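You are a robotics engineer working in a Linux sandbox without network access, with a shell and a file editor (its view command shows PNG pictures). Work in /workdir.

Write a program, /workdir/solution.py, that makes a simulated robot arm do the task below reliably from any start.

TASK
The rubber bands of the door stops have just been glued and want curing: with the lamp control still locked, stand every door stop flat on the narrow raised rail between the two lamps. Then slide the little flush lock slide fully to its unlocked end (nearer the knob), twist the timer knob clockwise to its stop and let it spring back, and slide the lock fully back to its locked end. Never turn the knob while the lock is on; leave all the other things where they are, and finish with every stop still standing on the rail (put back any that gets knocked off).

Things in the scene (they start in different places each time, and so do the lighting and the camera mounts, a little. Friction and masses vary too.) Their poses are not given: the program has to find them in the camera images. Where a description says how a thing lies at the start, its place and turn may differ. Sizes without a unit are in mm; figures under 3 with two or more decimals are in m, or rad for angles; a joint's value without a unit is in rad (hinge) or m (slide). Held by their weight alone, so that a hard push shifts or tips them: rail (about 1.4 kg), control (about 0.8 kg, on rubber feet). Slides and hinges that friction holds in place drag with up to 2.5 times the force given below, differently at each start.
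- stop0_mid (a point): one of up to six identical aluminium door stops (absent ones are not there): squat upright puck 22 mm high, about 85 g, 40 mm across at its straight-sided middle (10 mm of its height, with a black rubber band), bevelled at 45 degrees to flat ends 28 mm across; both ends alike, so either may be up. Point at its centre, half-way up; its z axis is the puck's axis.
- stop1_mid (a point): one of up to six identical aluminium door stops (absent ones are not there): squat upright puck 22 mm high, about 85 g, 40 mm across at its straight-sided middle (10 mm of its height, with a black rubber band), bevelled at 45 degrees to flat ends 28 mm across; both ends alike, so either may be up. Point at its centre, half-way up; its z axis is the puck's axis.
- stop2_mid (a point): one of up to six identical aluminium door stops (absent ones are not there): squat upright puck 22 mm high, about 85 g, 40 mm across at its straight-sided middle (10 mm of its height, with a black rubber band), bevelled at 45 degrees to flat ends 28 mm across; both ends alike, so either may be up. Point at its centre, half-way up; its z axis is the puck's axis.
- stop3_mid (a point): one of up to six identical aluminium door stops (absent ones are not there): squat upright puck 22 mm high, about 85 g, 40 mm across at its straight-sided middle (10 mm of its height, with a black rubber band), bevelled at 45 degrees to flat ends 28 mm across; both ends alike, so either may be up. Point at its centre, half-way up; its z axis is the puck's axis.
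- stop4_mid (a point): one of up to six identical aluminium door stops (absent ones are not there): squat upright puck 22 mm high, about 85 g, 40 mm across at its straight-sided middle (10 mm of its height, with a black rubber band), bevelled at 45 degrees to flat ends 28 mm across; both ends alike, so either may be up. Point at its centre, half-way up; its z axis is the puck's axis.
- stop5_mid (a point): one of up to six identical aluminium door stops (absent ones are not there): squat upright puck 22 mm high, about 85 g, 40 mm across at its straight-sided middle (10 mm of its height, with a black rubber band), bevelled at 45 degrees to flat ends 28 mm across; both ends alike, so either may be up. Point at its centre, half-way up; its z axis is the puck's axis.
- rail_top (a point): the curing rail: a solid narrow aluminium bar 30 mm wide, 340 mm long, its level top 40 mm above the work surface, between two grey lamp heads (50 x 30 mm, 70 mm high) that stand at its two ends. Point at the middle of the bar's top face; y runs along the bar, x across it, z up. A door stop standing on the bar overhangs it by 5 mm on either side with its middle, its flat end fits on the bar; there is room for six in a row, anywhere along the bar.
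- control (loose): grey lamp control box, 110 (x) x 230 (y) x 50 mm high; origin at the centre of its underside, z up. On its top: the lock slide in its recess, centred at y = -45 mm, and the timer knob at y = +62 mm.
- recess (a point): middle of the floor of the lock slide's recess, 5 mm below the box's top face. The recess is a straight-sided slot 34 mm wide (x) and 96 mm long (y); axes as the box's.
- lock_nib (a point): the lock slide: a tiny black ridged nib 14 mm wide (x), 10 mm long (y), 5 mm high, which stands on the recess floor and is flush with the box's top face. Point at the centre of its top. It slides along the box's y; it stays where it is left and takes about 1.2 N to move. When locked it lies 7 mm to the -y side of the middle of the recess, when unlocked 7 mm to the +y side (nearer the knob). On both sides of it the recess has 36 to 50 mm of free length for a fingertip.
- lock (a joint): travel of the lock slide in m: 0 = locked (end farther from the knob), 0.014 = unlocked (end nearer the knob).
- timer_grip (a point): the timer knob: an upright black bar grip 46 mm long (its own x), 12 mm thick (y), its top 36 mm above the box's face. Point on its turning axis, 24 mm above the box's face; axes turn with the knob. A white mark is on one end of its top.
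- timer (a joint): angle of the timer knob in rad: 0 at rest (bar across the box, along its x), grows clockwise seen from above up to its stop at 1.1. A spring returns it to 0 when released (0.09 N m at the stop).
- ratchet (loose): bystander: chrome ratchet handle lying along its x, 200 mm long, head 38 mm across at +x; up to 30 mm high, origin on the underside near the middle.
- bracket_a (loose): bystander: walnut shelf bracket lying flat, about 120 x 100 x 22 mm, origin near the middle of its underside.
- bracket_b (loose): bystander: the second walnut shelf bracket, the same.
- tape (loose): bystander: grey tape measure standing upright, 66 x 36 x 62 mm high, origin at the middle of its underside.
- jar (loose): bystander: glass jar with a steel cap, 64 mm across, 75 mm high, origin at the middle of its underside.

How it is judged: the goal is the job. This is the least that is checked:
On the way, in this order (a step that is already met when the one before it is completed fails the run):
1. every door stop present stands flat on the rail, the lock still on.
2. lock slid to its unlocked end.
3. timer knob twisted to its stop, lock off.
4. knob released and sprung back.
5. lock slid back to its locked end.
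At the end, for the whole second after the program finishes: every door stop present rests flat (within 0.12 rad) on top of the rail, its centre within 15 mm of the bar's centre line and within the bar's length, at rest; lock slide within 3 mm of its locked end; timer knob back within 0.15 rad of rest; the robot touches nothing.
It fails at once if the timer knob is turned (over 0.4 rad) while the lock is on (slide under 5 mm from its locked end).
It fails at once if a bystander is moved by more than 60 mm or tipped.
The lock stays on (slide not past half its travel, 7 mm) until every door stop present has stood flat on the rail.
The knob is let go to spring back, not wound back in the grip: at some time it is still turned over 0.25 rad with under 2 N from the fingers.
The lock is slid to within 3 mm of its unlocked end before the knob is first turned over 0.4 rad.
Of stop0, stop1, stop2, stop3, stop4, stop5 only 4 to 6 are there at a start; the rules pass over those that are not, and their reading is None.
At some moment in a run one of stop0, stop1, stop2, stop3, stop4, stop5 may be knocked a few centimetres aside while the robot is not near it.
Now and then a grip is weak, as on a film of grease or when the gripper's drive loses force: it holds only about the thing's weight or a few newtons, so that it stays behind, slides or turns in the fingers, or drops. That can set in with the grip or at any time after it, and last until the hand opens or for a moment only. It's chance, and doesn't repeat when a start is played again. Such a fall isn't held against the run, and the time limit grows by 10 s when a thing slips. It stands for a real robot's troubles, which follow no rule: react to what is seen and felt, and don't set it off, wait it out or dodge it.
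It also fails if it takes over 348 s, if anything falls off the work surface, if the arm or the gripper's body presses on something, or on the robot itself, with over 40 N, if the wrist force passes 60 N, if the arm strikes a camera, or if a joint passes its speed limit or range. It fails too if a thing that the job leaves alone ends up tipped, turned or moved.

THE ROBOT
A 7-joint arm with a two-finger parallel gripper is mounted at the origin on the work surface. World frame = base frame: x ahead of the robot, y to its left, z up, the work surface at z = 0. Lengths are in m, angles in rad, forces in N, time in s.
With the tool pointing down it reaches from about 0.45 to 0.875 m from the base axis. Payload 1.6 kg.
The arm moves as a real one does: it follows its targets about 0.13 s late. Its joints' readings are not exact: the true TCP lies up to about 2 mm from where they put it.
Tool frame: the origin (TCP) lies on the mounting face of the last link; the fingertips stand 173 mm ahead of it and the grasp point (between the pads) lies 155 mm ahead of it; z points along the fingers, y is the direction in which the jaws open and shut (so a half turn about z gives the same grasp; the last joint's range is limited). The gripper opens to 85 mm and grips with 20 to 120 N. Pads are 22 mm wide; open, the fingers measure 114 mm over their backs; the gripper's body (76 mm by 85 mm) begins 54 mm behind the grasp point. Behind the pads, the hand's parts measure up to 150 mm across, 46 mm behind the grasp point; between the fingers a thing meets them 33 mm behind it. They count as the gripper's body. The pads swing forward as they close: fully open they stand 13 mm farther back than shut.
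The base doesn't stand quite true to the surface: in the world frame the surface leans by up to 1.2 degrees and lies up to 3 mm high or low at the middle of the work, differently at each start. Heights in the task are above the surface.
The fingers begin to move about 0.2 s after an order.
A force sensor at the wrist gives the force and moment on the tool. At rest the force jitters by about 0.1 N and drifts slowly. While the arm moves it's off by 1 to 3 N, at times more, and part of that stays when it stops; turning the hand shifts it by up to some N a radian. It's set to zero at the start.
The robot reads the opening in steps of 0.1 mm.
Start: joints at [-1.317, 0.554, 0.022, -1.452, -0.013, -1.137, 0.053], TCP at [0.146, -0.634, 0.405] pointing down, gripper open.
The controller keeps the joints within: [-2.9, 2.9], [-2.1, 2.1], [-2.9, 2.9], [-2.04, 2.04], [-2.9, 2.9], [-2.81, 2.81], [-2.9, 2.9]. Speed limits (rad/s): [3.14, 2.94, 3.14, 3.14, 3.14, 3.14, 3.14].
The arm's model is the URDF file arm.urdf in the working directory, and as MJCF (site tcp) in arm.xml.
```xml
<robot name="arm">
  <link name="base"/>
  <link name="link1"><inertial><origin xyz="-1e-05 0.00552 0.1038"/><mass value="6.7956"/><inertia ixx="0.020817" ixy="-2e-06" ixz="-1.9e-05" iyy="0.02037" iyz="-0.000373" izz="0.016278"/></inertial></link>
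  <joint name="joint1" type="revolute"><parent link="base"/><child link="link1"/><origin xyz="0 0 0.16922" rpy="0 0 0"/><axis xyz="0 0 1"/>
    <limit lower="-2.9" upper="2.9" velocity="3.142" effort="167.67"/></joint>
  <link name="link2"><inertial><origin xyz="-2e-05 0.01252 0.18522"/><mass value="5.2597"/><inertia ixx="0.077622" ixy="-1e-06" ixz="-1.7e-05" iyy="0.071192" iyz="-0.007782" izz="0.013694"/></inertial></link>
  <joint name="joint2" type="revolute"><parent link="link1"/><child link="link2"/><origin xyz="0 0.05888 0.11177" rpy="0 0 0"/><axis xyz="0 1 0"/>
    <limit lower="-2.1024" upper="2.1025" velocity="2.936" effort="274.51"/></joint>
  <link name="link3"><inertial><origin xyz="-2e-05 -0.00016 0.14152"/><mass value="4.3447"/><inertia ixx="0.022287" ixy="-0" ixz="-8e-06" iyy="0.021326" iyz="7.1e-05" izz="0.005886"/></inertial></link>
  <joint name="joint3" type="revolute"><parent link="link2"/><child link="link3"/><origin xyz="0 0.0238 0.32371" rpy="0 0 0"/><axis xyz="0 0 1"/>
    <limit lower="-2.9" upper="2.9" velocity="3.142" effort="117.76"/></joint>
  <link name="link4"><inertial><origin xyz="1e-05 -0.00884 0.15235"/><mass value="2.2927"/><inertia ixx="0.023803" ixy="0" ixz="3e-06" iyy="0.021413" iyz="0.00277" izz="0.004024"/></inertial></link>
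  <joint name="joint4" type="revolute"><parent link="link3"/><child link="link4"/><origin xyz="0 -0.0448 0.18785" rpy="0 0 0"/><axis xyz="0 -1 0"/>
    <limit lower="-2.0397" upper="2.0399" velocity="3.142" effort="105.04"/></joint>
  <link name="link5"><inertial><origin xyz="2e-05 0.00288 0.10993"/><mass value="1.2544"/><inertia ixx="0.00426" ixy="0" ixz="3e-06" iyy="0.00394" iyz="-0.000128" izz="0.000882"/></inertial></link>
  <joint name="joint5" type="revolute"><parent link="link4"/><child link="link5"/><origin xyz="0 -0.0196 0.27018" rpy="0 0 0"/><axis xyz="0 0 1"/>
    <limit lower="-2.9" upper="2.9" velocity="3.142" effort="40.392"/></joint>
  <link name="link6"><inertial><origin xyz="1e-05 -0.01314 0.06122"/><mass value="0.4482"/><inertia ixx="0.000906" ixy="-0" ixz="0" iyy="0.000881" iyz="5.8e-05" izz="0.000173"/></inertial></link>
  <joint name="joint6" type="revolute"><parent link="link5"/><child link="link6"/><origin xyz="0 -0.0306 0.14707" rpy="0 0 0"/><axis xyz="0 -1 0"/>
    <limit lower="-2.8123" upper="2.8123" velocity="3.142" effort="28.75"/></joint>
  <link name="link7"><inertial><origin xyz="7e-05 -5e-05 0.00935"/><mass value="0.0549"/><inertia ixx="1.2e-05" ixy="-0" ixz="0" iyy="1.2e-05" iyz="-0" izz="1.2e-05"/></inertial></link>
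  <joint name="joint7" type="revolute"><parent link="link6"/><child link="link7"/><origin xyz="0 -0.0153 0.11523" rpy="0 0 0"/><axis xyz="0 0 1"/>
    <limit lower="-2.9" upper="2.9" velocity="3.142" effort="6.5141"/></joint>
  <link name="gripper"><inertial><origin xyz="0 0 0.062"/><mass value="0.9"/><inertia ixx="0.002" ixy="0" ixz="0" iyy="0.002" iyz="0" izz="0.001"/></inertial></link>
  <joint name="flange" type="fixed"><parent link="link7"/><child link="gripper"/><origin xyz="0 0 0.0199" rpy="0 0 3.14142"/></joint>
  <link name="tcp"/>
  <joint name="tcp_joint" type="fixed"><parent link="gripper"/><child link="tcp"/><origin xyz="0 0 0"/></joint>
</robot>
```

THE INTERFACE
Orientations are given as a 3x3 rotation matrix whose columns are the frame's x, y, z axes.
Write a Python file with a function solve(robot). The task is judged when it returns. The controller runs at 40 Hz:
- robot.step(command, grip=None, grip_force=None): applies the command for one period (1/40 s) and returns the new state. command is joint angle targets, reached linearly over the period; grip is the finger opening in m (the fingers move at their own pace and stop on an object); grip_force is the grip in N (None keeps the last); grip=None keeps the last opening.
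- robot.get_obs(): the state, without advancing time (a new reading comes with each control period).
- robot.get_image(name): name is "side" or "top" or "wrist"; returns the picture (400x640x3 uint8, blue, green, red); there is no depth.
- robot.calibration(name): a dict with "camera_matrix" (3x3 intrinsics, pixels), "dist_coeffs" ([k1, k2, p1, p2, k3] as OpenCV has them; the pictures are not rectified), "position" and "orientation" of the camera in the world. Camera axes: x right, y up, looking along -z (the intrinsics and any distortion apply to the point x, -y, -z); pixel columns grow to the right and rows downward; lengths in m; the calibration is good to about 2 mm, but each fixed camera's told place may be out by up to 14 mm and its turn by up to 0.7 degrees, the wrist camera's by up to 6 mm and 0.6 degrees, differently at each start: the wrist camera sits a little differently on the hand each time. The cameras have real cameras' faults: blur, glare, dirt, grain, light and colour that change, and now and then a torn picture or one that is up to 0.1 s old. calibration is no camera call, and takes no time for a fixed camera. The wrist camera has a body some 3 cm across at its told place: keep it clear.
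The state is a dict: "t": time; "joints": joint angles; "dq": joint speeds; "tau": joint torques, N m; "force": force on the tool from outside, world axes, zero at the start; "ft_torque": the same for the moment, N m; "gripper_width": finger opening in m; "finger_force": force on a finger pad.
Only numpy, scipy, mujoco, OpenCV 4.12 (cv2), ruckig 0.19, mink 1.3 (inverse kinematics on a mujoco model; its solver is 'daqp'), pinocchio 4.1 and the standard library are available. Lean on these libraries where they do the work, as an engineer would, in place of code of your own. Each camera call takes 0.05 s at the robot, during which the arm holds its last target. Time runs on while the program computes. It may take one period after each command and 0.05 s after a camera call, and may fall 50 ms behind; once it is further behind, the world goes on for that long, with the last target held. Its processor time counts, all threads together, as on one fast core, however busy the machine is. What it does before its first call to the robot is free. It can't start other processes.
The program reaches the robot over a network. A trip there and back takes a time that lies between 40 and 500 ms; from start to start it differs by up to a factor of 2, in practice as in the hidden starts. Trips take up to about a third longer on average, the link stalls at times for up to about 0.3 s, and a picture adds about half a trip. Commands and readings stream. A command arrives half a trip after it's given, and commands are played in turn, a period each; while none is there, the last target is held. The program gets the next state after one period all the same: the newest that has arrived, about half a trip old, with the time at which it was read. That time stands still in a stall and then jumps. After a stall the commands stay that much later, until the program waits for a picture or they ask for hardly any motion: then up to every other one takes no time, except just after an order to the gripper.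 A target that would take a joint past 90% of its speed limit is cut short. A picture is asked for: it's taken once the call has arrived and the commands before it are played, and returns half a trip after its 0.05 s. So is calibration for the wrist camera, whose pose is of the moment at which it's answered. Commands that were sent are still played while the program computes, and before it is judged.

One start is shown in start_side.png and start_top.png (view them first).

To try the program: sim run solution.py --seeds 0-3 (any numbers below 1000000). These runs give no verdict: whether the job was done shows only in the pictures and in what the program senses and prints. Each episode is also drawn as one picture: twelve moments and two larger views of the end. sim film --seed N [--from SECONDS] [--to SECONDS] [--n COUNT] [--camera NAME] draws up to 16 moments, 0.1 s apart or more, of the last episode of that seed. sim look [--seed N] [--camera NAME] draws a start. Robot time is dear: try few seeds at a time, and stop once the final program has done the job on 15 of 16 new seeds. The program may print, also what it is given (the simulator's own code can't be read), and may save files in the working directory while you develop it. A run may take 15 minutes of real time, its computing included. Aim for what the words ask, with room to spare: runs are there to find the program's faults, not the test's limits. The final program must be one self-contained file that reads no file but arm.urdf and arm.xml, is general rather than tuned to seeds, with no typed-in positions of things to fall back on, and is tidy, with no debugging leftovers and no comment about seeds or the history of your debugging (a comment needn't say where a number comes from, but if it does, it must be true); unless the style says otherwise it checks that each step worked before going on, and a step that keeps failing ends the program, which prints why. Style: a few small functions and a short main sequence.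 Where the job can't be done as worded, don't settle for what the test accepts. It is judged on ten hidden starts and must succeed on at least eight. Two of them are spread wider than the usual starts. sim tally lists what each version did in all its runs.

View /workdir/start_side.png

View /workdir/start_top.png

```bash
cd /workdir; ls -la; cat arm.xml; sim --help; nproc; python -V
```

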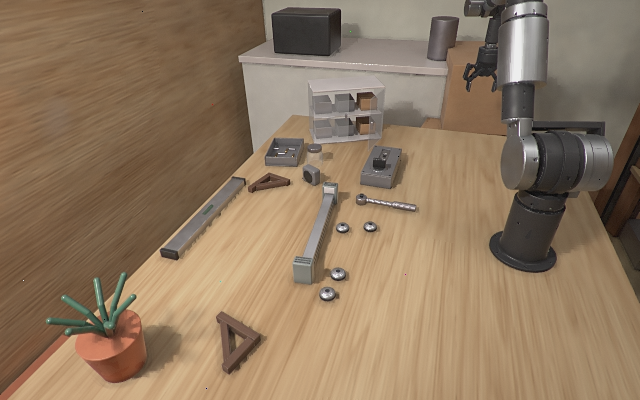

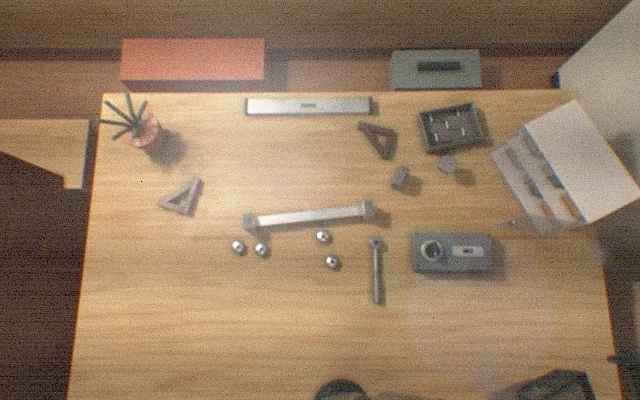

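```text
total 884
drwxr-xr-x  3 agent agent   4096 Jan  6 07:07 .
drwxr-xr-x 23 root  root    4096 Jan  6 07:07 ..
-rw-r--r--  1 agent agent   3472 Jan  1  1970 arm.urdf
-rw-r--r--  1 agent agent   2405 Jan  1  1970 arm.xml
drwxr-xr-x  2 agent agent   4096 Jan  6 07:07 pics
-rw-r--r--  1 agent agent 338135 Jan  1  1970 start_side.png
-rw-r--r--  1 agent agent 540918 Jan  1  1970 start_top.png
<mujoco model="arm">
  <compiler angle="radian" eulerseq="XYZ"/>
  <worldbody>
    <body name="link1" pos="0 0 0.16922" euler="0 0 0">
      <joint name="joint1" axis="0 0 1" range="-2.9 2.9" armature="4.33"/>
      <inertial pos="-1e-05 0.00552 0.1038" mass="6.7956" fullinertia="0.020817 0.02037 0.016278 -2e-06 -1.9e-05 -0.000373"/>
      <body name="link2" pos="0 0.05888 0.11177" euler="0 0 0">
        <joint name="joint2" axis="0 1 0" range="-2.1024 2.1025" armature="11.4"/>
        <inertial pos="-2e-05 0.01252 0.18522" mass="5.2597" fullinertia="0.077622 0.071192 0.013694 -1e-06 -1.7e-05 -0.007782"/>
        <body name="link3" pos="0 0.0238 0.32371" euler="0 0 0">
          <joint name="joint3" axis="0 0 1" range="-2.9 2.9" armature="2.45"/>
          <inertial pos="-2e-05 -0.00016 0.14152" mass="4.3447" fullinertia="0.022287 0.021326 0.005886 -0 -8e-06 7.1e-05"/>
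          <body name="link4" pos="0 -0.0448 0.18785" euler="0 0 0">
            <joint name="joint4" axis="0 -1 0" range="-2.0397 2.0399" armature="1.44"/>
            <inertial pos="1e-05 -0.00884 0.15235" mass="2.2927" fullinertia="0.023803 0.021413 0.004024 0 3e-06 0.00277"/>
            <body name="link5" pos="0 -0.0196 0.27018" euler="0 0 0">
              <joint name="joint5" axis="0 0 1" range="-2.9 2.9" armature="0.247"/>
              <inertial pos="2e-05 0.00288 0.10993" mass="1.2544" fullinertia="0.00426 0.00394 0.000882 0 3e-06 -0.000128"/>
              <body name="link6" pos="0 -0.0306 0.14707" euler="0 0 0">
                <joint name="joint6" axis="0 -1 0" range="-2.8123 2.8123" armature="0.15"/>
                <inertial pos="1e-05 -0.01314 0.06122" mass="0.4482" fullinertia="0.000906 0.000881 0.000173 -0 0 5.8e-05"/>
                <body name="link7" pos="0 -0.0153 0.11523" euler="0 0 0">
                  <joint name="joint7" axis="0 0 1" range="-2.9 2.9" armature="0.0121"/>
                  <inertial pos="7e-05 -5e-05 0.00935" mass="0.0549" fullinertia="1.2e-05 1.2e-05 1.2e-05 -0 0 -0"/>
                  <body name="gripper" pos="0 0 0.0199" euler="0 0 3.14142">
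                    <inertial pos="0 0 0.062" mass="0.9" diaginertia="0.002 0.002 0.001"/>
                    <site name="tcp" pos="0 0 0"/>
                  </body>
                </body>
              </body>
            </body>
          </body>
        </body>
      </body>
    </body>
  </worldbody>
</mujoco>usage: sim [-h] {run,look,film,tally} ...

positional arguments:
  {run,look,film,tally}

options:
  -h, --help            show this help message and exit
4
Python 3.13.15
```

```bash
cd /workdir; sim run --help; sim look --help; sim film --help; sim tally; for s in 0 1 2 3; do sim look --seed $s; done; ls pics
```

```text
usage: sim run [-h] [--seeds SEEDS] [--film] program

positional arguments:
  program

options:
  -h, --help     show this help message and exit
  --seeds SEEDS
  --film
usage: sim look [-h] [--seed SEED] [--camera CAMERA]

options:
  -h, --help       show this help message and exit
  --seed SEED
  --camera CAMERA
usage: sim film [-h] [--seed SEED] [--from START] [--to STOP] [--n N]
                [--camera CAMERA]

options:
  -h, --help       show this help message and exit
  --seed SEED
  --from START
  --to STOP
  --n N
  --camera CAMERA
no runs yet
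picture: /workdir/pics/look_1.png
picture: /workdir/pics/look_2.png
picture: /workdir/pics/look_3.png
picture: /workdir/pics/look_4.png
look_1.png
look_2.png
look_3.png
look_4.png
```

View /workdir/pics/look_1.png

View /workdir/pics/look_2.png

View /workdir/pics/look_3.png

View /workdir/pics/look_4.png

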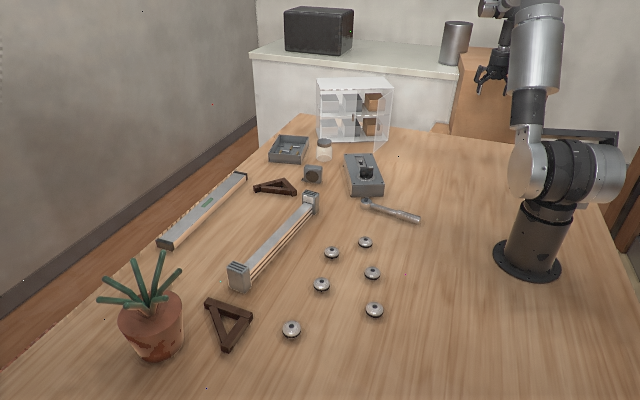

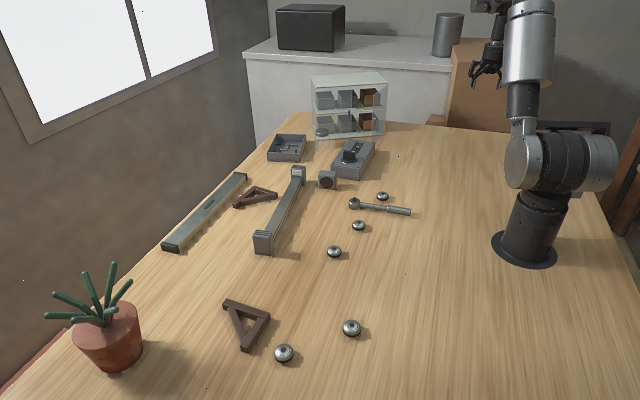

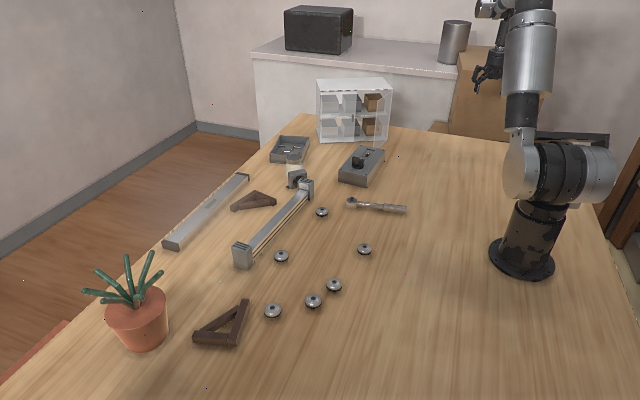

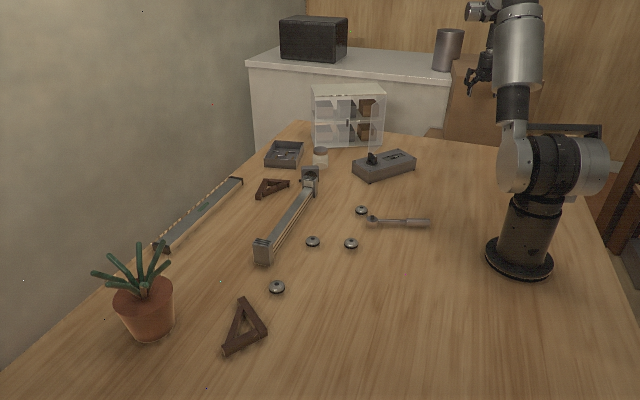

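```bash
cd /workdir; mkdir -p dev data; cat > dev/p0.py <<'E'
import numpy as np, cv2, mujoco
np.set_printoptions(precision=4,suppress=True)
def solve(robot):
    m=mujoco.MjModel.from_xml_path('arm.xml'); d=mujoco.MjData(m)
    o=robot.get_obs(); print(o)
    d.qpos[:]=o['joints']; mujoco.mj_kinematics(m,d)
    R=d.site_xmat[0].reshape(3,3); p=d.site_xpos[0]; print(p,R)
    for n in ['side','top','wrist']:
        c=robot.calibration(n); print(n,c, robot.get_obs()['t'])
        cv2.imwrite(f'data/p0_{n}.png',robot.get_image(n)); print(robot.get_obs()['t'])
    print(R.T@(np.array(c['position'])-p), R.T@np.array(c['orientation']))
    q=np.array(o['joints'])
    for i in range(30):
        o=robot.step(q,grip=0.0); print(o['t'],o['gripper_width'],o['finger_force'],o['force'])
E
sim run dev/p0.py --seeds 0; for s in 4 5 6 7 8 9 10 11 12; do sim look --seed $s --camera top; done
```

```text
seed 0: ran (2.87 s)
  peaks (forces smoothed over 0.04 s; joint_speed as a share of its limit): {'wrist_N': 0.07, 'joint_speed': 0.0}
  printed:
    {'t': 0.0, 'joints': array([-1.3168,  0.5544,  0.0225, -1.4515, -0.0129, -1.1366,  0.0528]), 'dq': array([-0.0023, -0.0008, -0.0018, -0.    ,  0.0011,  0.0043,  0.    ]), 'tau': array([ -0.1835, -40.775 ,  -1.6649,  14.354 ,  -0.5305,   0.004 ,
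             0.0045]), 'force': array([0., 0., 0.]), 'ft_torque': array([-0.0031, -0.002 , -0.0047]), 'finger_force': 0.0, 'gripper_width': 0.085428}
    [ 0.1456 -0.6336  0.4042] [[ 0.224  -0.9746 -0.0001]
     [-0.9746 -0.224   0.0007]
     [-0.0008 -0.0001 -1.    ]]
    side {'camera_matrix': array([[384.5444,   0.    , 319.5   ],
           [  0.    , 384.5444, 199.5   ],
           [  0.    ,   0.    ,   1.    ]]), 'dist_coeffs': array([-0.,  0.,  0.,  0.,  0.]), 'position': array([0.2685, 0.919 , 0.7127]), 'orientation': array([[-0.9381,  0.2093, -0.2759],
           [-0.3459, -0.5269,  0.7764],
           [ 0.0171,  0.8238,  0.5667]])} 0.0
    0.1583
    top {'camera_matrix': array([[397.3,   0. , 322.7],
           [  0. , 397.3, 207.2],
           [  0. ,   0. ,   1. ]]), 'dist_coeffs': array([0.0292, 0.    , 0.    , 0.    , 0.    ]), 'position': array([0.3448, 0.0162, 1.2312]), 'orientation': array([[-0.0305,  0.978 , -0.2064],
           [-0.9994, -0.0328, -0.0073],
           [-0.0139,  0.2061,  0.9784]])} 0.1583
    0.375
    wrist {'camera_matrix': array([[360.3333,   0.    , 320.3333],
           [  0.    , 360.1667, 199.8333],
           [  0.    ,   0.    ,   1.    ]]), 'dist_coeffs': array([-0.028 ,  0.0185,  0.    ,  0.    ,  0.    ]), 'position': array([ 0.1605, -0.7069,  0.3719]), 'orientation': array([[-0.9745,  0.2142,  0.0668],
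           [-0.2243, -0.9305, -0.2897],
           [ 0.0001, -0.2973,  0.9548]])} 0.4917
    0.7
    [0.0748 0.0019 0.0323] [[ 0.0003  0.955   0.2966]
     [ 1.     -0.0003 -0.0003]
     [-0.0002  0.2966 -0.955 ]]
    0.725 0.085428 0.0 [-0.0136 -0.0585 -0.023 ]
    0.7417 0.085428 0.0 [-0.0172 -0.0005 -0.0536]
    0.775 0.085428 0.0 [-0.0558 -0.0471 -0.0326]
    0.7917 0.085428 0.0 [ 0.0086  0.0204 -0.018 ]
    0.8167 0.085428 0.0 [-0.0555 -0.1181 -0.0559]
    0.85 0.085428 0.0 [-0.0126 -0.0572  0.0087]
    0.875 0.085428 0.0 [0.0065 0.0422 0.0052]
    0.8917 0.085428 0.0 [ 0.0235 -0.0647  0.0202]
    0.925 0.085428 0.0 [-0.0081 -0.0108 -0.0625]
    0.9417 0.085428 0.0 [-0.0406 -0.1427  0.0107]
    0.975 0.085428 0.0 [ 0.0263  0.0065 -0.0532]
    1.0 0.085428 0.0 [ 0.0175 -0.0225 -0.0593]
    1.025 0.084042 0.0 [ 0.2415 -0.001  -0.188 ]
    1.05 0.080892 0.0 [-0.0423 -0.0377 -0.0895]
    1.075 0.077616 0.0 [-0.0615  0.019   0.0407]
    1.0917 0.075474 0.0 [0.0221 0.0197 0.0297]
    1.125 0.070938 0.0 [-0.0304 -0.0046 -0.0686]
    1.15 0.06741 0.0 [ 0.0507 -0.011  -0.0698]
    1.175 0.063882 0.0 [ 0.0332 -0.1129 -0.0978]
    1.2 0.060228 0.0 [ 0.0601  0.0455 -0.0901]
    1.225 0.056574 0.0 [ 0.0723 -0.0423  0.0229]
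    1.25 0.052794 0.0 [ 0.0065 -0.0225 -0.0555]
    1.2667 0.050274 0.0 [ 0.0847  0.0281 -0.1073]
    1.3 0.045234 0.0 [ 0.0347 -0.0608 -0.0162]
    1.325 0.041328 0.0 [ 0.0167 -0.0436 -0.0224]
    1.35 0.037422 0.0 [ 0.0769 -0.1018  0.0127]
    1.375 0.033516 0.0 [ 0.0848 -0.0409 -0.0152]
    1.4 0.029484 0.0 [ 0.056  0.015 -0.063]
    1.4167 0.026838 0.0 [ 0.0289  0.0218 -0.014 ]
    1.45 0.021546 0.0 [ 0.0085 -0.0169  0.0171]
seed 0 drawn, picture: /workdir/pics/film_1_0.png
1 run
picture: /workdir/pics/look_5.png
picture: /workdir/pics/look_6.png
picture: /workdir/pics/look_7.png
picture: /workdir/pics/look_8.png
picture: /workdir/pics/look_9.png
picture: /workdir/pics/look_10.png
picture: /workdir/pics/look_11.png
picture: /workdir/pics/look_12.png
picture: /workdir/pics/look_13.png
```

```bash
cd /workdir; python -c "
import cv2,numpy as np
I=[cv2.imread(f'pics/look_{i}.png') for i in range(5,14)]
print(I[0].shape)
cv2.imwrite('data/m.png',np.vstack([np.hstack(I[i*3:i*3+3]) for i in range(3)]))"
```

View /workdir/data/m.png

View /workdir/data/p0_wrist.png

View /workdir/pics/film_1_0.png

```text
(400, 640, 3)
```

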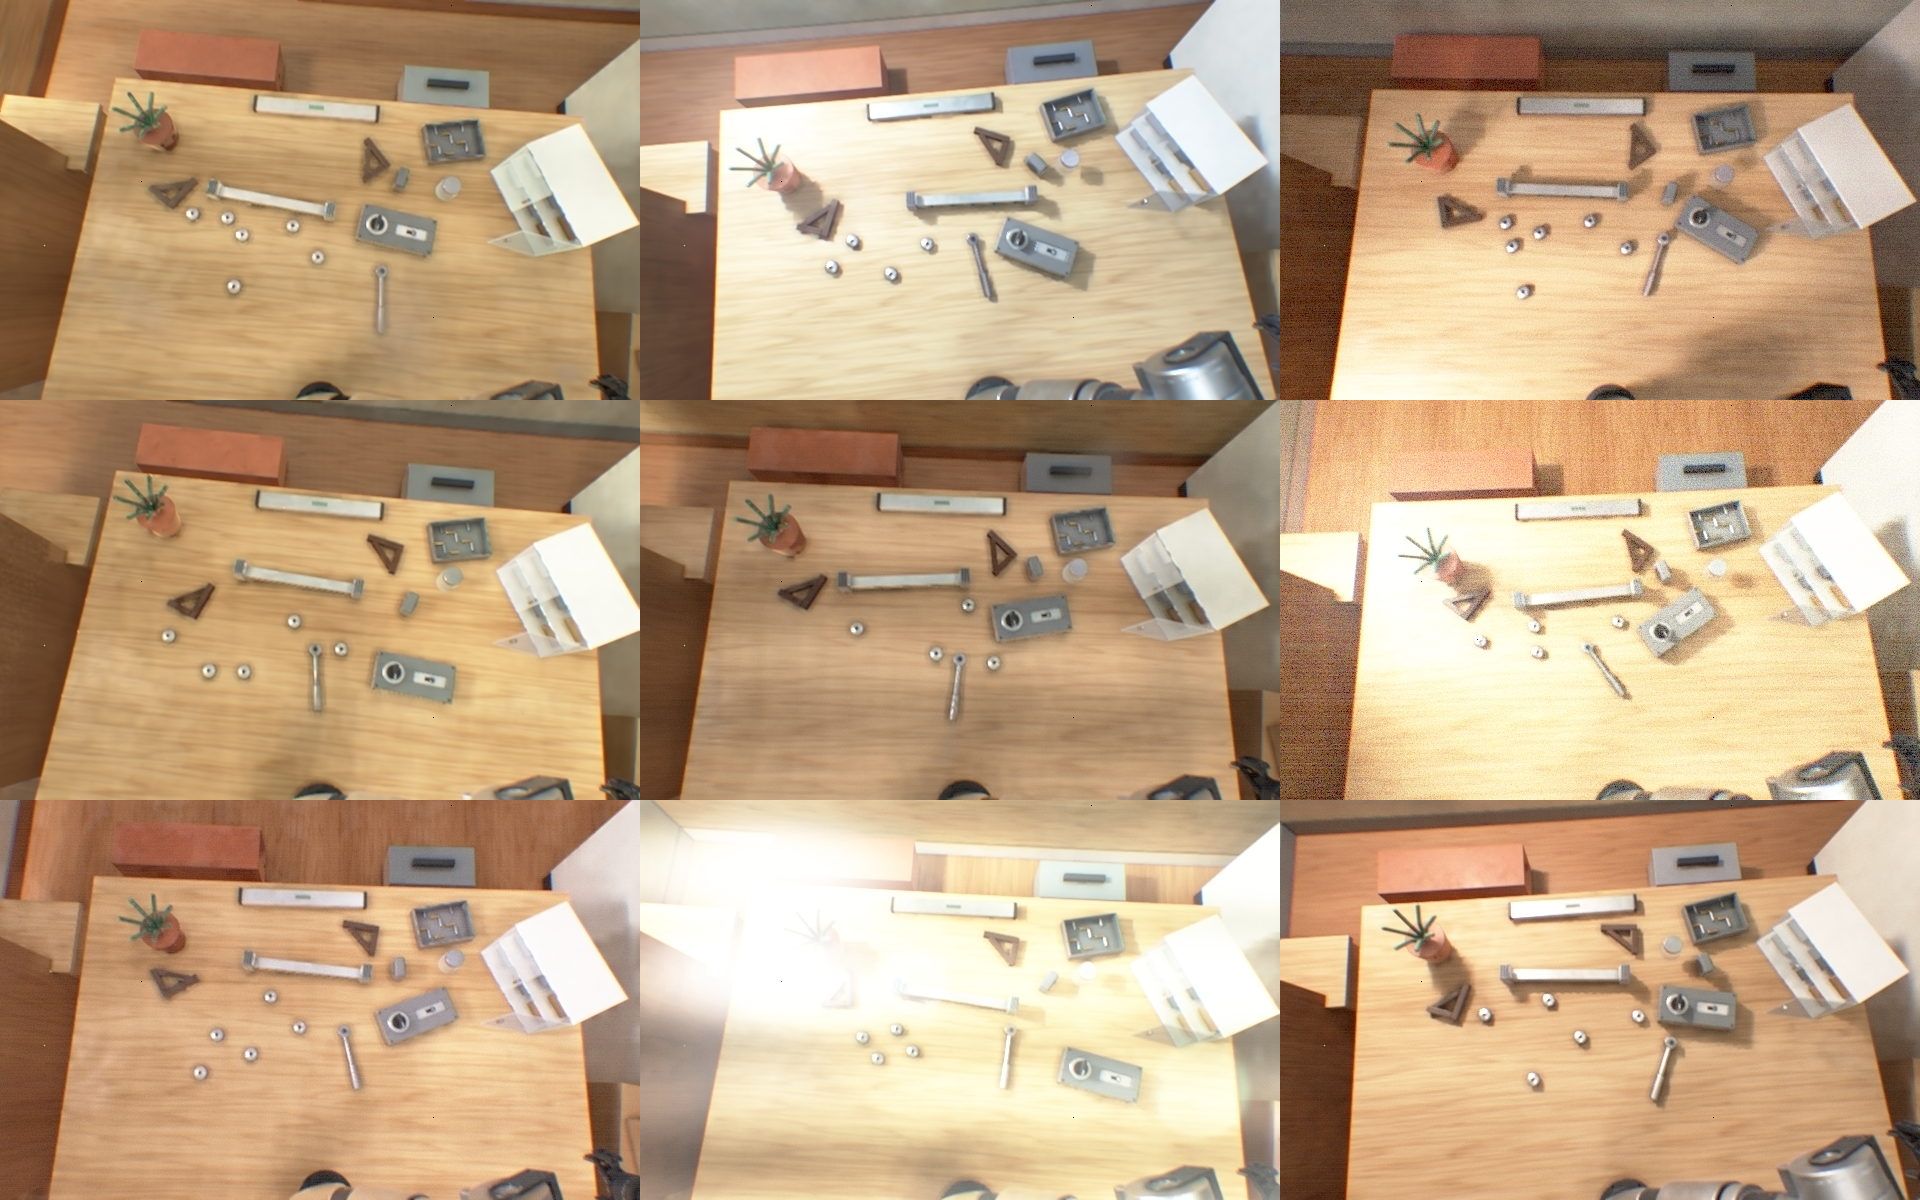

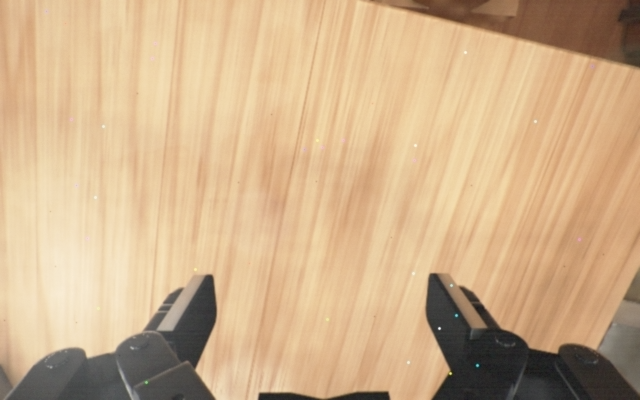

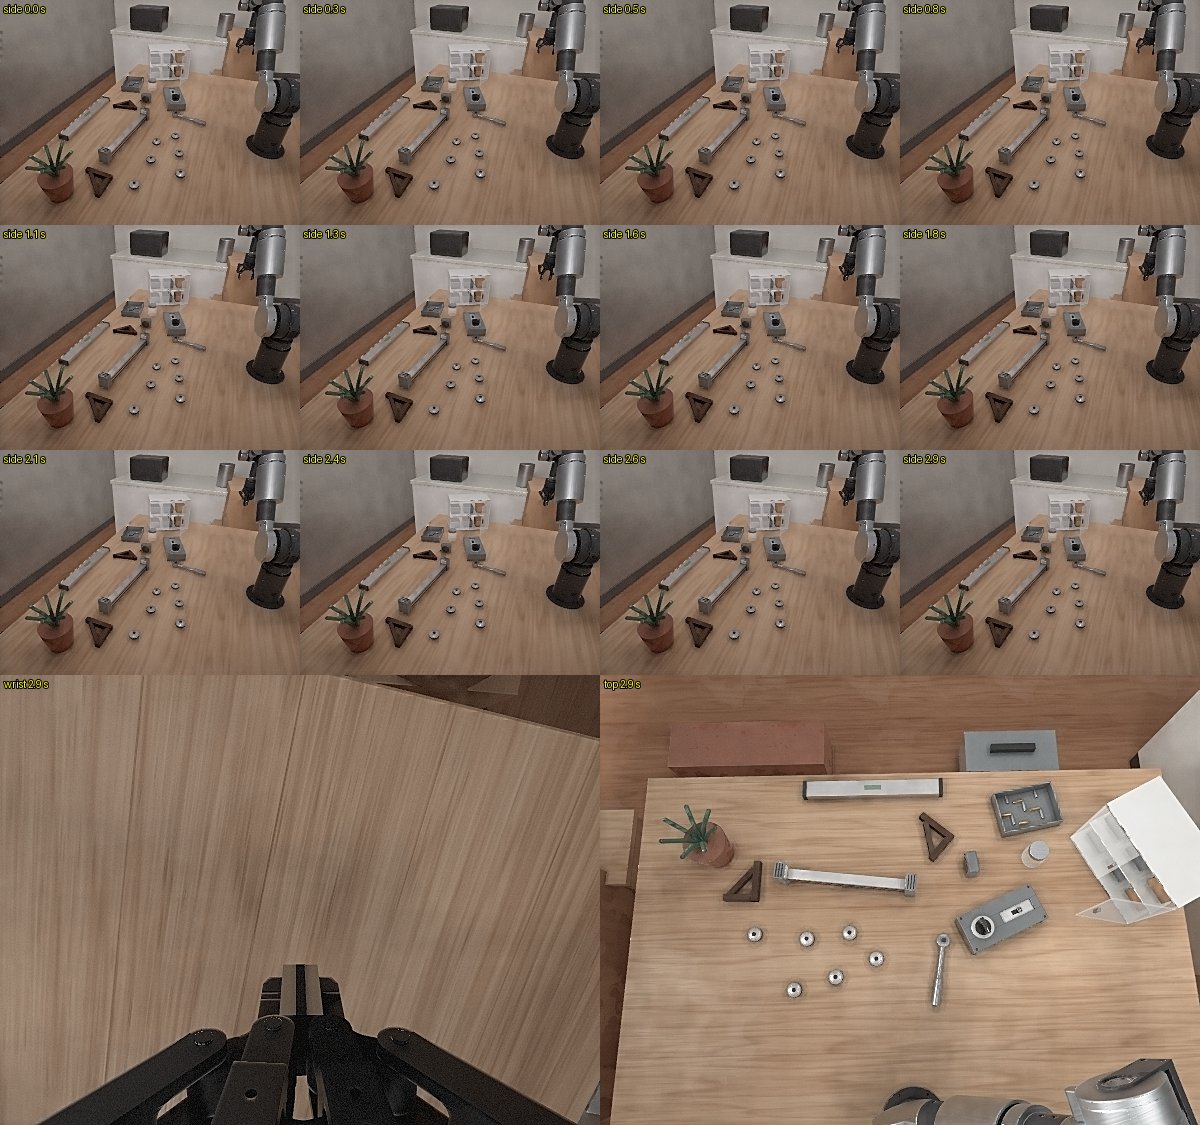

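```bash
cd /workdir; cat > dev/base.py <<'E'
import numpy as np, cv2, mujoco, mink, pickle, time, os
from ruckig import Ruckig, InputParameter, Trajectory, Synchronization
from scipy.spatial.transform import Rotation as Rot
np.set_printoptions(precision=4,suppress=True,linewidth=150)
DT=1/40
M=mujoco.MjModel.from_xml_path('arm.xml')
def fk(q):
    c=mink.Configuration(M,np.array(q,float)); T=c.get_transform_frame_to_world('tcp','site').as_matrix(); return T
def pose(x,y,z,yaw,pitch=0,roll=0):
    T=np.eye(4); T[:3,:3]=Rot.from_euler('ZYX',[yaw,pitch,np.pi+roll]).as_matrix(); T[:3,3]=np.array([x,y,z])-T[:3,2]*0.173; return T
def ik(T,q,n=60):
    c=mink.Configuration(M,np.array(q,float)); f=mink.FrameTask('tcp','site',1,0.3); f.set_target(mink.SE3.from_matrix(T))
    p=mink.PostureTask(M,cost=[0,0,.01,0,0,0,0]); p.set_target(np.zeros(7)); L=[mink.ConfigurationLimit(M,min_distance_from_limits=.02)]
    for i in range(n):
        v=mink.solve_ik(c,[f,p],1,'daqp',1e-4,limits=L); v*=min(1,.3/(abs(v).max()+1e-12)); c.integrate_inplace(v,1)
        if abs(v).max()<1e-5: break
    return c.q.copy(), np.linalg.norm(f.compute_error(c))
def prof(a,b,v,acc,j):
    n=len(a); i=InputParameter(n); i.current_position=list(a); i.target_position=list(b); i.max_velocity=[v]*n; i.max_acceleration=[acc]*n; i.max_jerk=[j]*n; i.synchronization=Synchronization.Phase
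    t=Trajectory(n); Ruckig(n).calculate(i,t)
    return [np.array(t.at_time(min(s,t.duration))[0]) for s in np.arange(DT,t.duration+DT,DT)]
E
cat > dev/t.py <<'E'
exec(open('dev/base.py').read())
q0=[0,0.554,0,-1.452,0,-1.137,0]
for z in [0,0.05,.1,.2,.3,.4]:
  print(z,[ (r,round(ik(pose(r,0,z,0),q0,200)[1]*1e3,1)) for r in [.36,.4,.44,.46,.48,.5,.52,.8,.85,.88,.9,.92]])
t=time.time(); print(ik(pose(.55,0,0,0),q0),time.time()-t)
E
python dev/t.py
cat dev/base.py > dev/p1.py; cat >> dev/p1.py <<'E'
def solve(robot):
    q=np.array(robot.get_obs()['joints']); rec=[]; fixed={n:(robot.get_image(n),robot.calibration(n)) for n in ['top','side']}
    for P in [(.5,-.35,.3,0),(.5,-.05,.3,0),(.5,.25,.3,0),(.55,.25,.25,1.57),(.58,0,.15,1.57),(.68,0.1,.13,1.57),(.68,0.1,.13,-1.57),(.58,.15,.1,0),(.55,-.35,.15,0)]:
        qn,e=ik(pose(*P),q)
        for s in prof(q,qn,1.5,3,15): o=robot.step(s)
        q=qn; tr=[]
        for i in range(24): o=robot.step(q); tr.append(np.linalg.norm(fk(o['joints'])[:3,3]-fk(q)[:3,3])*1e3)
        im=robot.get_image('wrist'); c=robot.calibration('wrist'); o=robot.get_obs()
        T=np.eye(4); T[:3,:3]=c['orientation']; T[:3,3]=c['position']; X=np.linalg.inv(fk(o['joints']))@T
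        print(round(o['t'],2),round(e,5),np.round(tr[::3],1),o['force'],X[:3,3],Rot.from_matrix(X[:3,:3]).as_rotvec())
        rec.append((im,c,o))
    n=len([f for f in os.listdir('data') if f.startswith('s1_')]); 
    pickle.dump((fixed,rec),open(f'data/s1_{int(fixed["top"][1]["position"][0]*1e5)}.pkl','wb'))
E
sim run dev/p1.py --seeds 9-11; ls data
```

```text
0 [(0.36, np.float64(118.2)), (0.4, np.float64(7.1)), (0.44, np.float64(0.9)), (0.46, np.float64(0.5)), (0.48, np.float64(0.3)), (0.5, np.float64(0.0)), (0.52, np.float64(0.0)), (0.8, np.float64(0.0)), (0.85, np.float64(0.0)), (0.88, np.float64(0.0)), (0.9, np.float64(0.0)), (0.92, np.float64(0.0))]
0.05 [(0.36, np.float64(121.4)), (0.4, np.float64(4.4)), (0.44, np.float64(0.9)), (0.46, np.float64(0.6)), (0.48, np.float64(0.3)), (0.5, np.float64(0.0)), (0.52, np.float64(0.0)), (0.8, np.float64(0.0)), (0.85, np.float64(0.0)), (0.88, np.float64(0.0)), (0.9, np.float64(0.0)), (0.92, np.float64(0.0))]
0.1 [(0.36, np.float64(75.9)), (0.4, np.float64(2.5)), (0.44, np.float64(0.9)), (0.46, np.float64(0.5)), (0.48, np.float64(0.1)), (0.5, np.float64(0.0)), (0.52, np.float64(0.0)), (0.8, np.float64(0.0)), (0.85, np.float64(0.0)), (0.88, np.float64(0.0)), (0.9, np.float64(0.0)), (0.92, np.float64(0.0))]
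0.2 [(0.36, np.float64(3.1)), (0.4, np.float64(1.4)), (0.44, np.float64(0.2)), (0.46, np.float64(0.0)), (0.48, np.float64(0.0)), (0.5, np.float64(0.0)), (0.52, np.float64(0.0)), (0.8, np.float64(0.0)), (0.85, np.float64(0.0)), (0.88, np.float64(0.0)), (0.9, np.float64(0.0)), (0.92, np.float64(34.0))]
0.3 [(0.36, np.float64(0.7)), (0.4, np.float64(0.0)), (0.44, np.float64(0.0)), (0.46, np.float64(0.0)), (0.48, np.float64(0.0)), (0.5, np.float64(0.0)), (0.52, np.float64(0.0)), (0.8, np.float64(0.0)), (0.85, np.float64(0.0)), (0.88, np.float64(23.2)), (0.9, np.float64(45.3)), (0.92, np.float64(69.1))]
0.4 [(0.36, np.float64(0.0)), (0.4, np.float64(0.0)), (0.44, np.float64(0.0)), (0.46, np.float64(0.0)), (0.48, np.float64(0.0)), (0.5, np.float64(0.0)), (0.52, np.float64(0.0)), (0.8, np.float64(0.0)), (0.85, np.float64(38.4)), (0.88, np.float64(74.8)), (0.9, np.float64(85.6)), (0.92, np.float64(113.5))]
(array([ 0.0503,  0.7166, -0.    , -1.8884,  0.    , -0.5366,  0.0504]), np.float64(3.473270239071437e-08)) 0.0038938522338867188
seed 9: ran (22.05 s)
  peaks (forces smoothed over 0.04 s; joint_speed as a share of its limit): {'wrist_N': 2.13, 'joint_speed': 0.45}
  printed:
    2.35 0.0 [11.3  2.1  0.4  0.4  0.6  0.5  0.5  0.5] [-1.2395  1.9567 -0.6895] [0.0748 0.0019 0.0323] [2.0596 2.0589 0.3122]
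    4.28 0.0 [5.7 1.7 0.9 0.8 0.6 0.5 0.5 0.5] [-0.615   2.0424 -0.4265] [0.0748 0.0019 0.0323] [2.0596 2.0589 0.3122]
    6.22 0.0 [5.2 1.  0.8 0.6 0.4 0.3 0.2 0.1] [-1.1161  1.8798 -0.5124] [0.0748 0.0019 0.0323] [2.0596 2.0589 0.3122]
    8.84 0.0 [1.2 0.6 0.4 0.4 0.4 0.3 0.2 0.1] [-4.1341  1.2852 -0.4399] [0.0748 0.0019 0.0323] [2.0596 2.0589 0.3122]
    10.7 0.0 [6.8 0.8 0.8 0.7 0.5 0.4 0.3 0.3] [-3.7278  1.3958 -0.6571] [0.0748 0.0019 0.0323] [2.0596 2.0589 0.3122]
    12.43 0.0 [6.5 2.4 1.3 0.8 0.7 0.6 0.6 0.6] [-3.8243  0.9941 -0.5461] [0.0748 0.0019 0.0323] [2.0596 2.0589 0.3122]
    16.07 0.0 [0.4 0.4 0.4 0.4 0.4 0.3 0.2 0.2] [-0.2191 -0.6334 -0.4468] [0.0748 0.0019 0.0323] [2.0596 2.0589 0.3122]
    18.6 0.0 [4.2 2.5 1.7 1.3 1.  0.8 0.6 0.4] [-0.9301  1.9989 -0.2192] [0.0748 0.0019 0.0323] [2.0596 2.0589 0.3122]
    20.72 0.0 [8.6 1.8 0.8 0.7 0.6 0.6 0.6 0.6] [-1.1542  2.2238 -0.3409] [0.0748 0.0019 0.0323] [2.0596 2.0589 0.3122]
seed 10: ran (22.77 s)
  peaks (forces smoothed over 0.04 s; joint_speed as a share of its limit): {'wrist_N': 4.18, 'joint_speed': 0.45}
  printed:
    2.48 0.0 [44.9 20.4  6.   0.7  0.4  0.6  0.6  0.6] [ 0.5886 -1.4515  0.1768] [0.0748 0.0019 0.0323] [2.0596 2.0589 0.3122]
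    4.51 0.0 [10.9  3.   0.7  0.5  0.5  0.5  0.5  0.5] [ 0.9406 -1.9491  0.2118] [0.0748 0.0019 0.0323] [2.0596 2.0589 0.3122]
    6.53 0.0 [33.7  2.4  0.6  0.3  0.2  0.4  0.5  0.6] [ 0.5659 -1.4685 -0.1635] [0.0748 0.0019 0.0323] [2.0596 2.0589 0.3122]
    9.21 0.0 [2.7 2.1 1.7 1.3 0.9 0.6 0.3 0.2] [ 2.0116 -1.1262  0.3337] [0.0748 0.0019 0.0323] [2.0596 2.0589 0.3122]
    11.12 0.0 [12.5  2.2  1.2  1.   0.7  0.5  0.4  0.3] [ 2.3343 -0.7746  0.1982] [0.0748 0.0019 0.0323] [2.0596 2.0589 0.3122]
    12.92 0.0 [11.8  4.2  2.3  1.4  0.8  0.6  0.6  0.6] [ 2.7011 -1.2927  0.1814] [0.0748 0.0019 0.0323] [2.0596 2.0589 0.3122]
    16.63 0.0 [0.4 0.4 0.4 0.4 0.4 0.3 0.2 0.2] [-0.2358 -0.1545 -0.2429] [0.0748 0.0019 0.0323] [2.0596 2.0589 0.3122]
    19.23 0.0 [3.5 2.2 1.6 1.2 0.9 0.7 0.5 0.4] [ 0.3325 -2.0818 -0.1017] [0.0748 0.0019 0.0323] [2.0596 2.0589 0.3122]
    21.42 0.0 [14.7  3.3  1.1  0.8  0.7  0.7  0.6  0.6] [ 0.4035 -1.7524 -0.2251] [0.0748 0.0019 0.0323] [2.0596 2.0589 0.3122]
seed 11: ran (21.82 s)
  peaks (forces smoothed over 0.04 s; joint_speed as a share of its limit): {'wrist_N': 1.9, 'joint_speed': 0.45}
  printed:
    2.31 0.0 [6.1 0.6 0.3 0.5 0.5 0.5 0.5 0.5] [1.1952 0.4538 0.3889] [0.0748 0.0019 0.0323] [2.0596 2.0589 0.3122]
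    4.21 0.0 [5.  1.5 0.9 0.7 0.6 0.5 0.5 0.5] [1.66  0.441 0.324] [0.0748 0.0019 0.0323] [2.0596 2.0589 0.3122]
    6.12 0.0 [4.4 0.9 0.8 0.6 0.4 0.3 0.2 0.1] [1.5567 0.2131 0.3313] [0.0748 0.0019 0.0323] [2.0596 2.0589 0.3122]
    8.72 0.0 [1.1 0.7 0.5 0.4 0.4 0.3 0.2 0.1] [0.6046 2.2569 0.2204] [0.0748 0.0019 0.0323] [2.0596 2.0589 0.3122]
    10.53 0.0 [4.8 0.7 0.8 0.6 0.5 0.4 0.3 0.3] [0.6638 2.8328 0.5518] [0.0748 0.0019 0.0323] [2.0596 2.0589 0.3122]
    12.24 0.0 [5.7 2.1 1.2 0.8 0.7 0.6 0.6 0.6] [0.872  2.3785 0.2682] [0.0748 0.0019 0.0323] [2.0596 2.0589 0.3122]
    15.86 0.0 [0.4 0.4 0.4 0.4 0.4 0.4 0.3 0.2] [-0.1346 -0.0316  0.502 ] [0.0748 0.0019 0.0323] [2.0596 2.0589 0.3122]
    18.36 0.0 [2.7 1.8 1.4 1.1 0.8 0.6 0.4 0.3] [2.1214 0.4916 0.0342] [0.0748 0.0019 0.0323] [2.0596 2.0589 0.3122]
    20.49 0.0 [6.5 1.7 0.9 0.8 0.7 0.7 0.7 0.7] [1.5449 0.3315 0.0163] [0.0748 0.0019 0.0323] [2.0596 2.0589 0.3122]
seed 9 drawn, picture: /workdir/pics/film_4_9.png
seed 10 drawn, picture: /workdir/pics/film_4_10.png
seed 11 drawn, picture: /workdir/pics/film_4_11.png
3 run
m.png
p0_side.png
p0_top.png
p0_wrist.png
s1_31396.pkl
s1_35339.pkl
s1_37562.pkl
```

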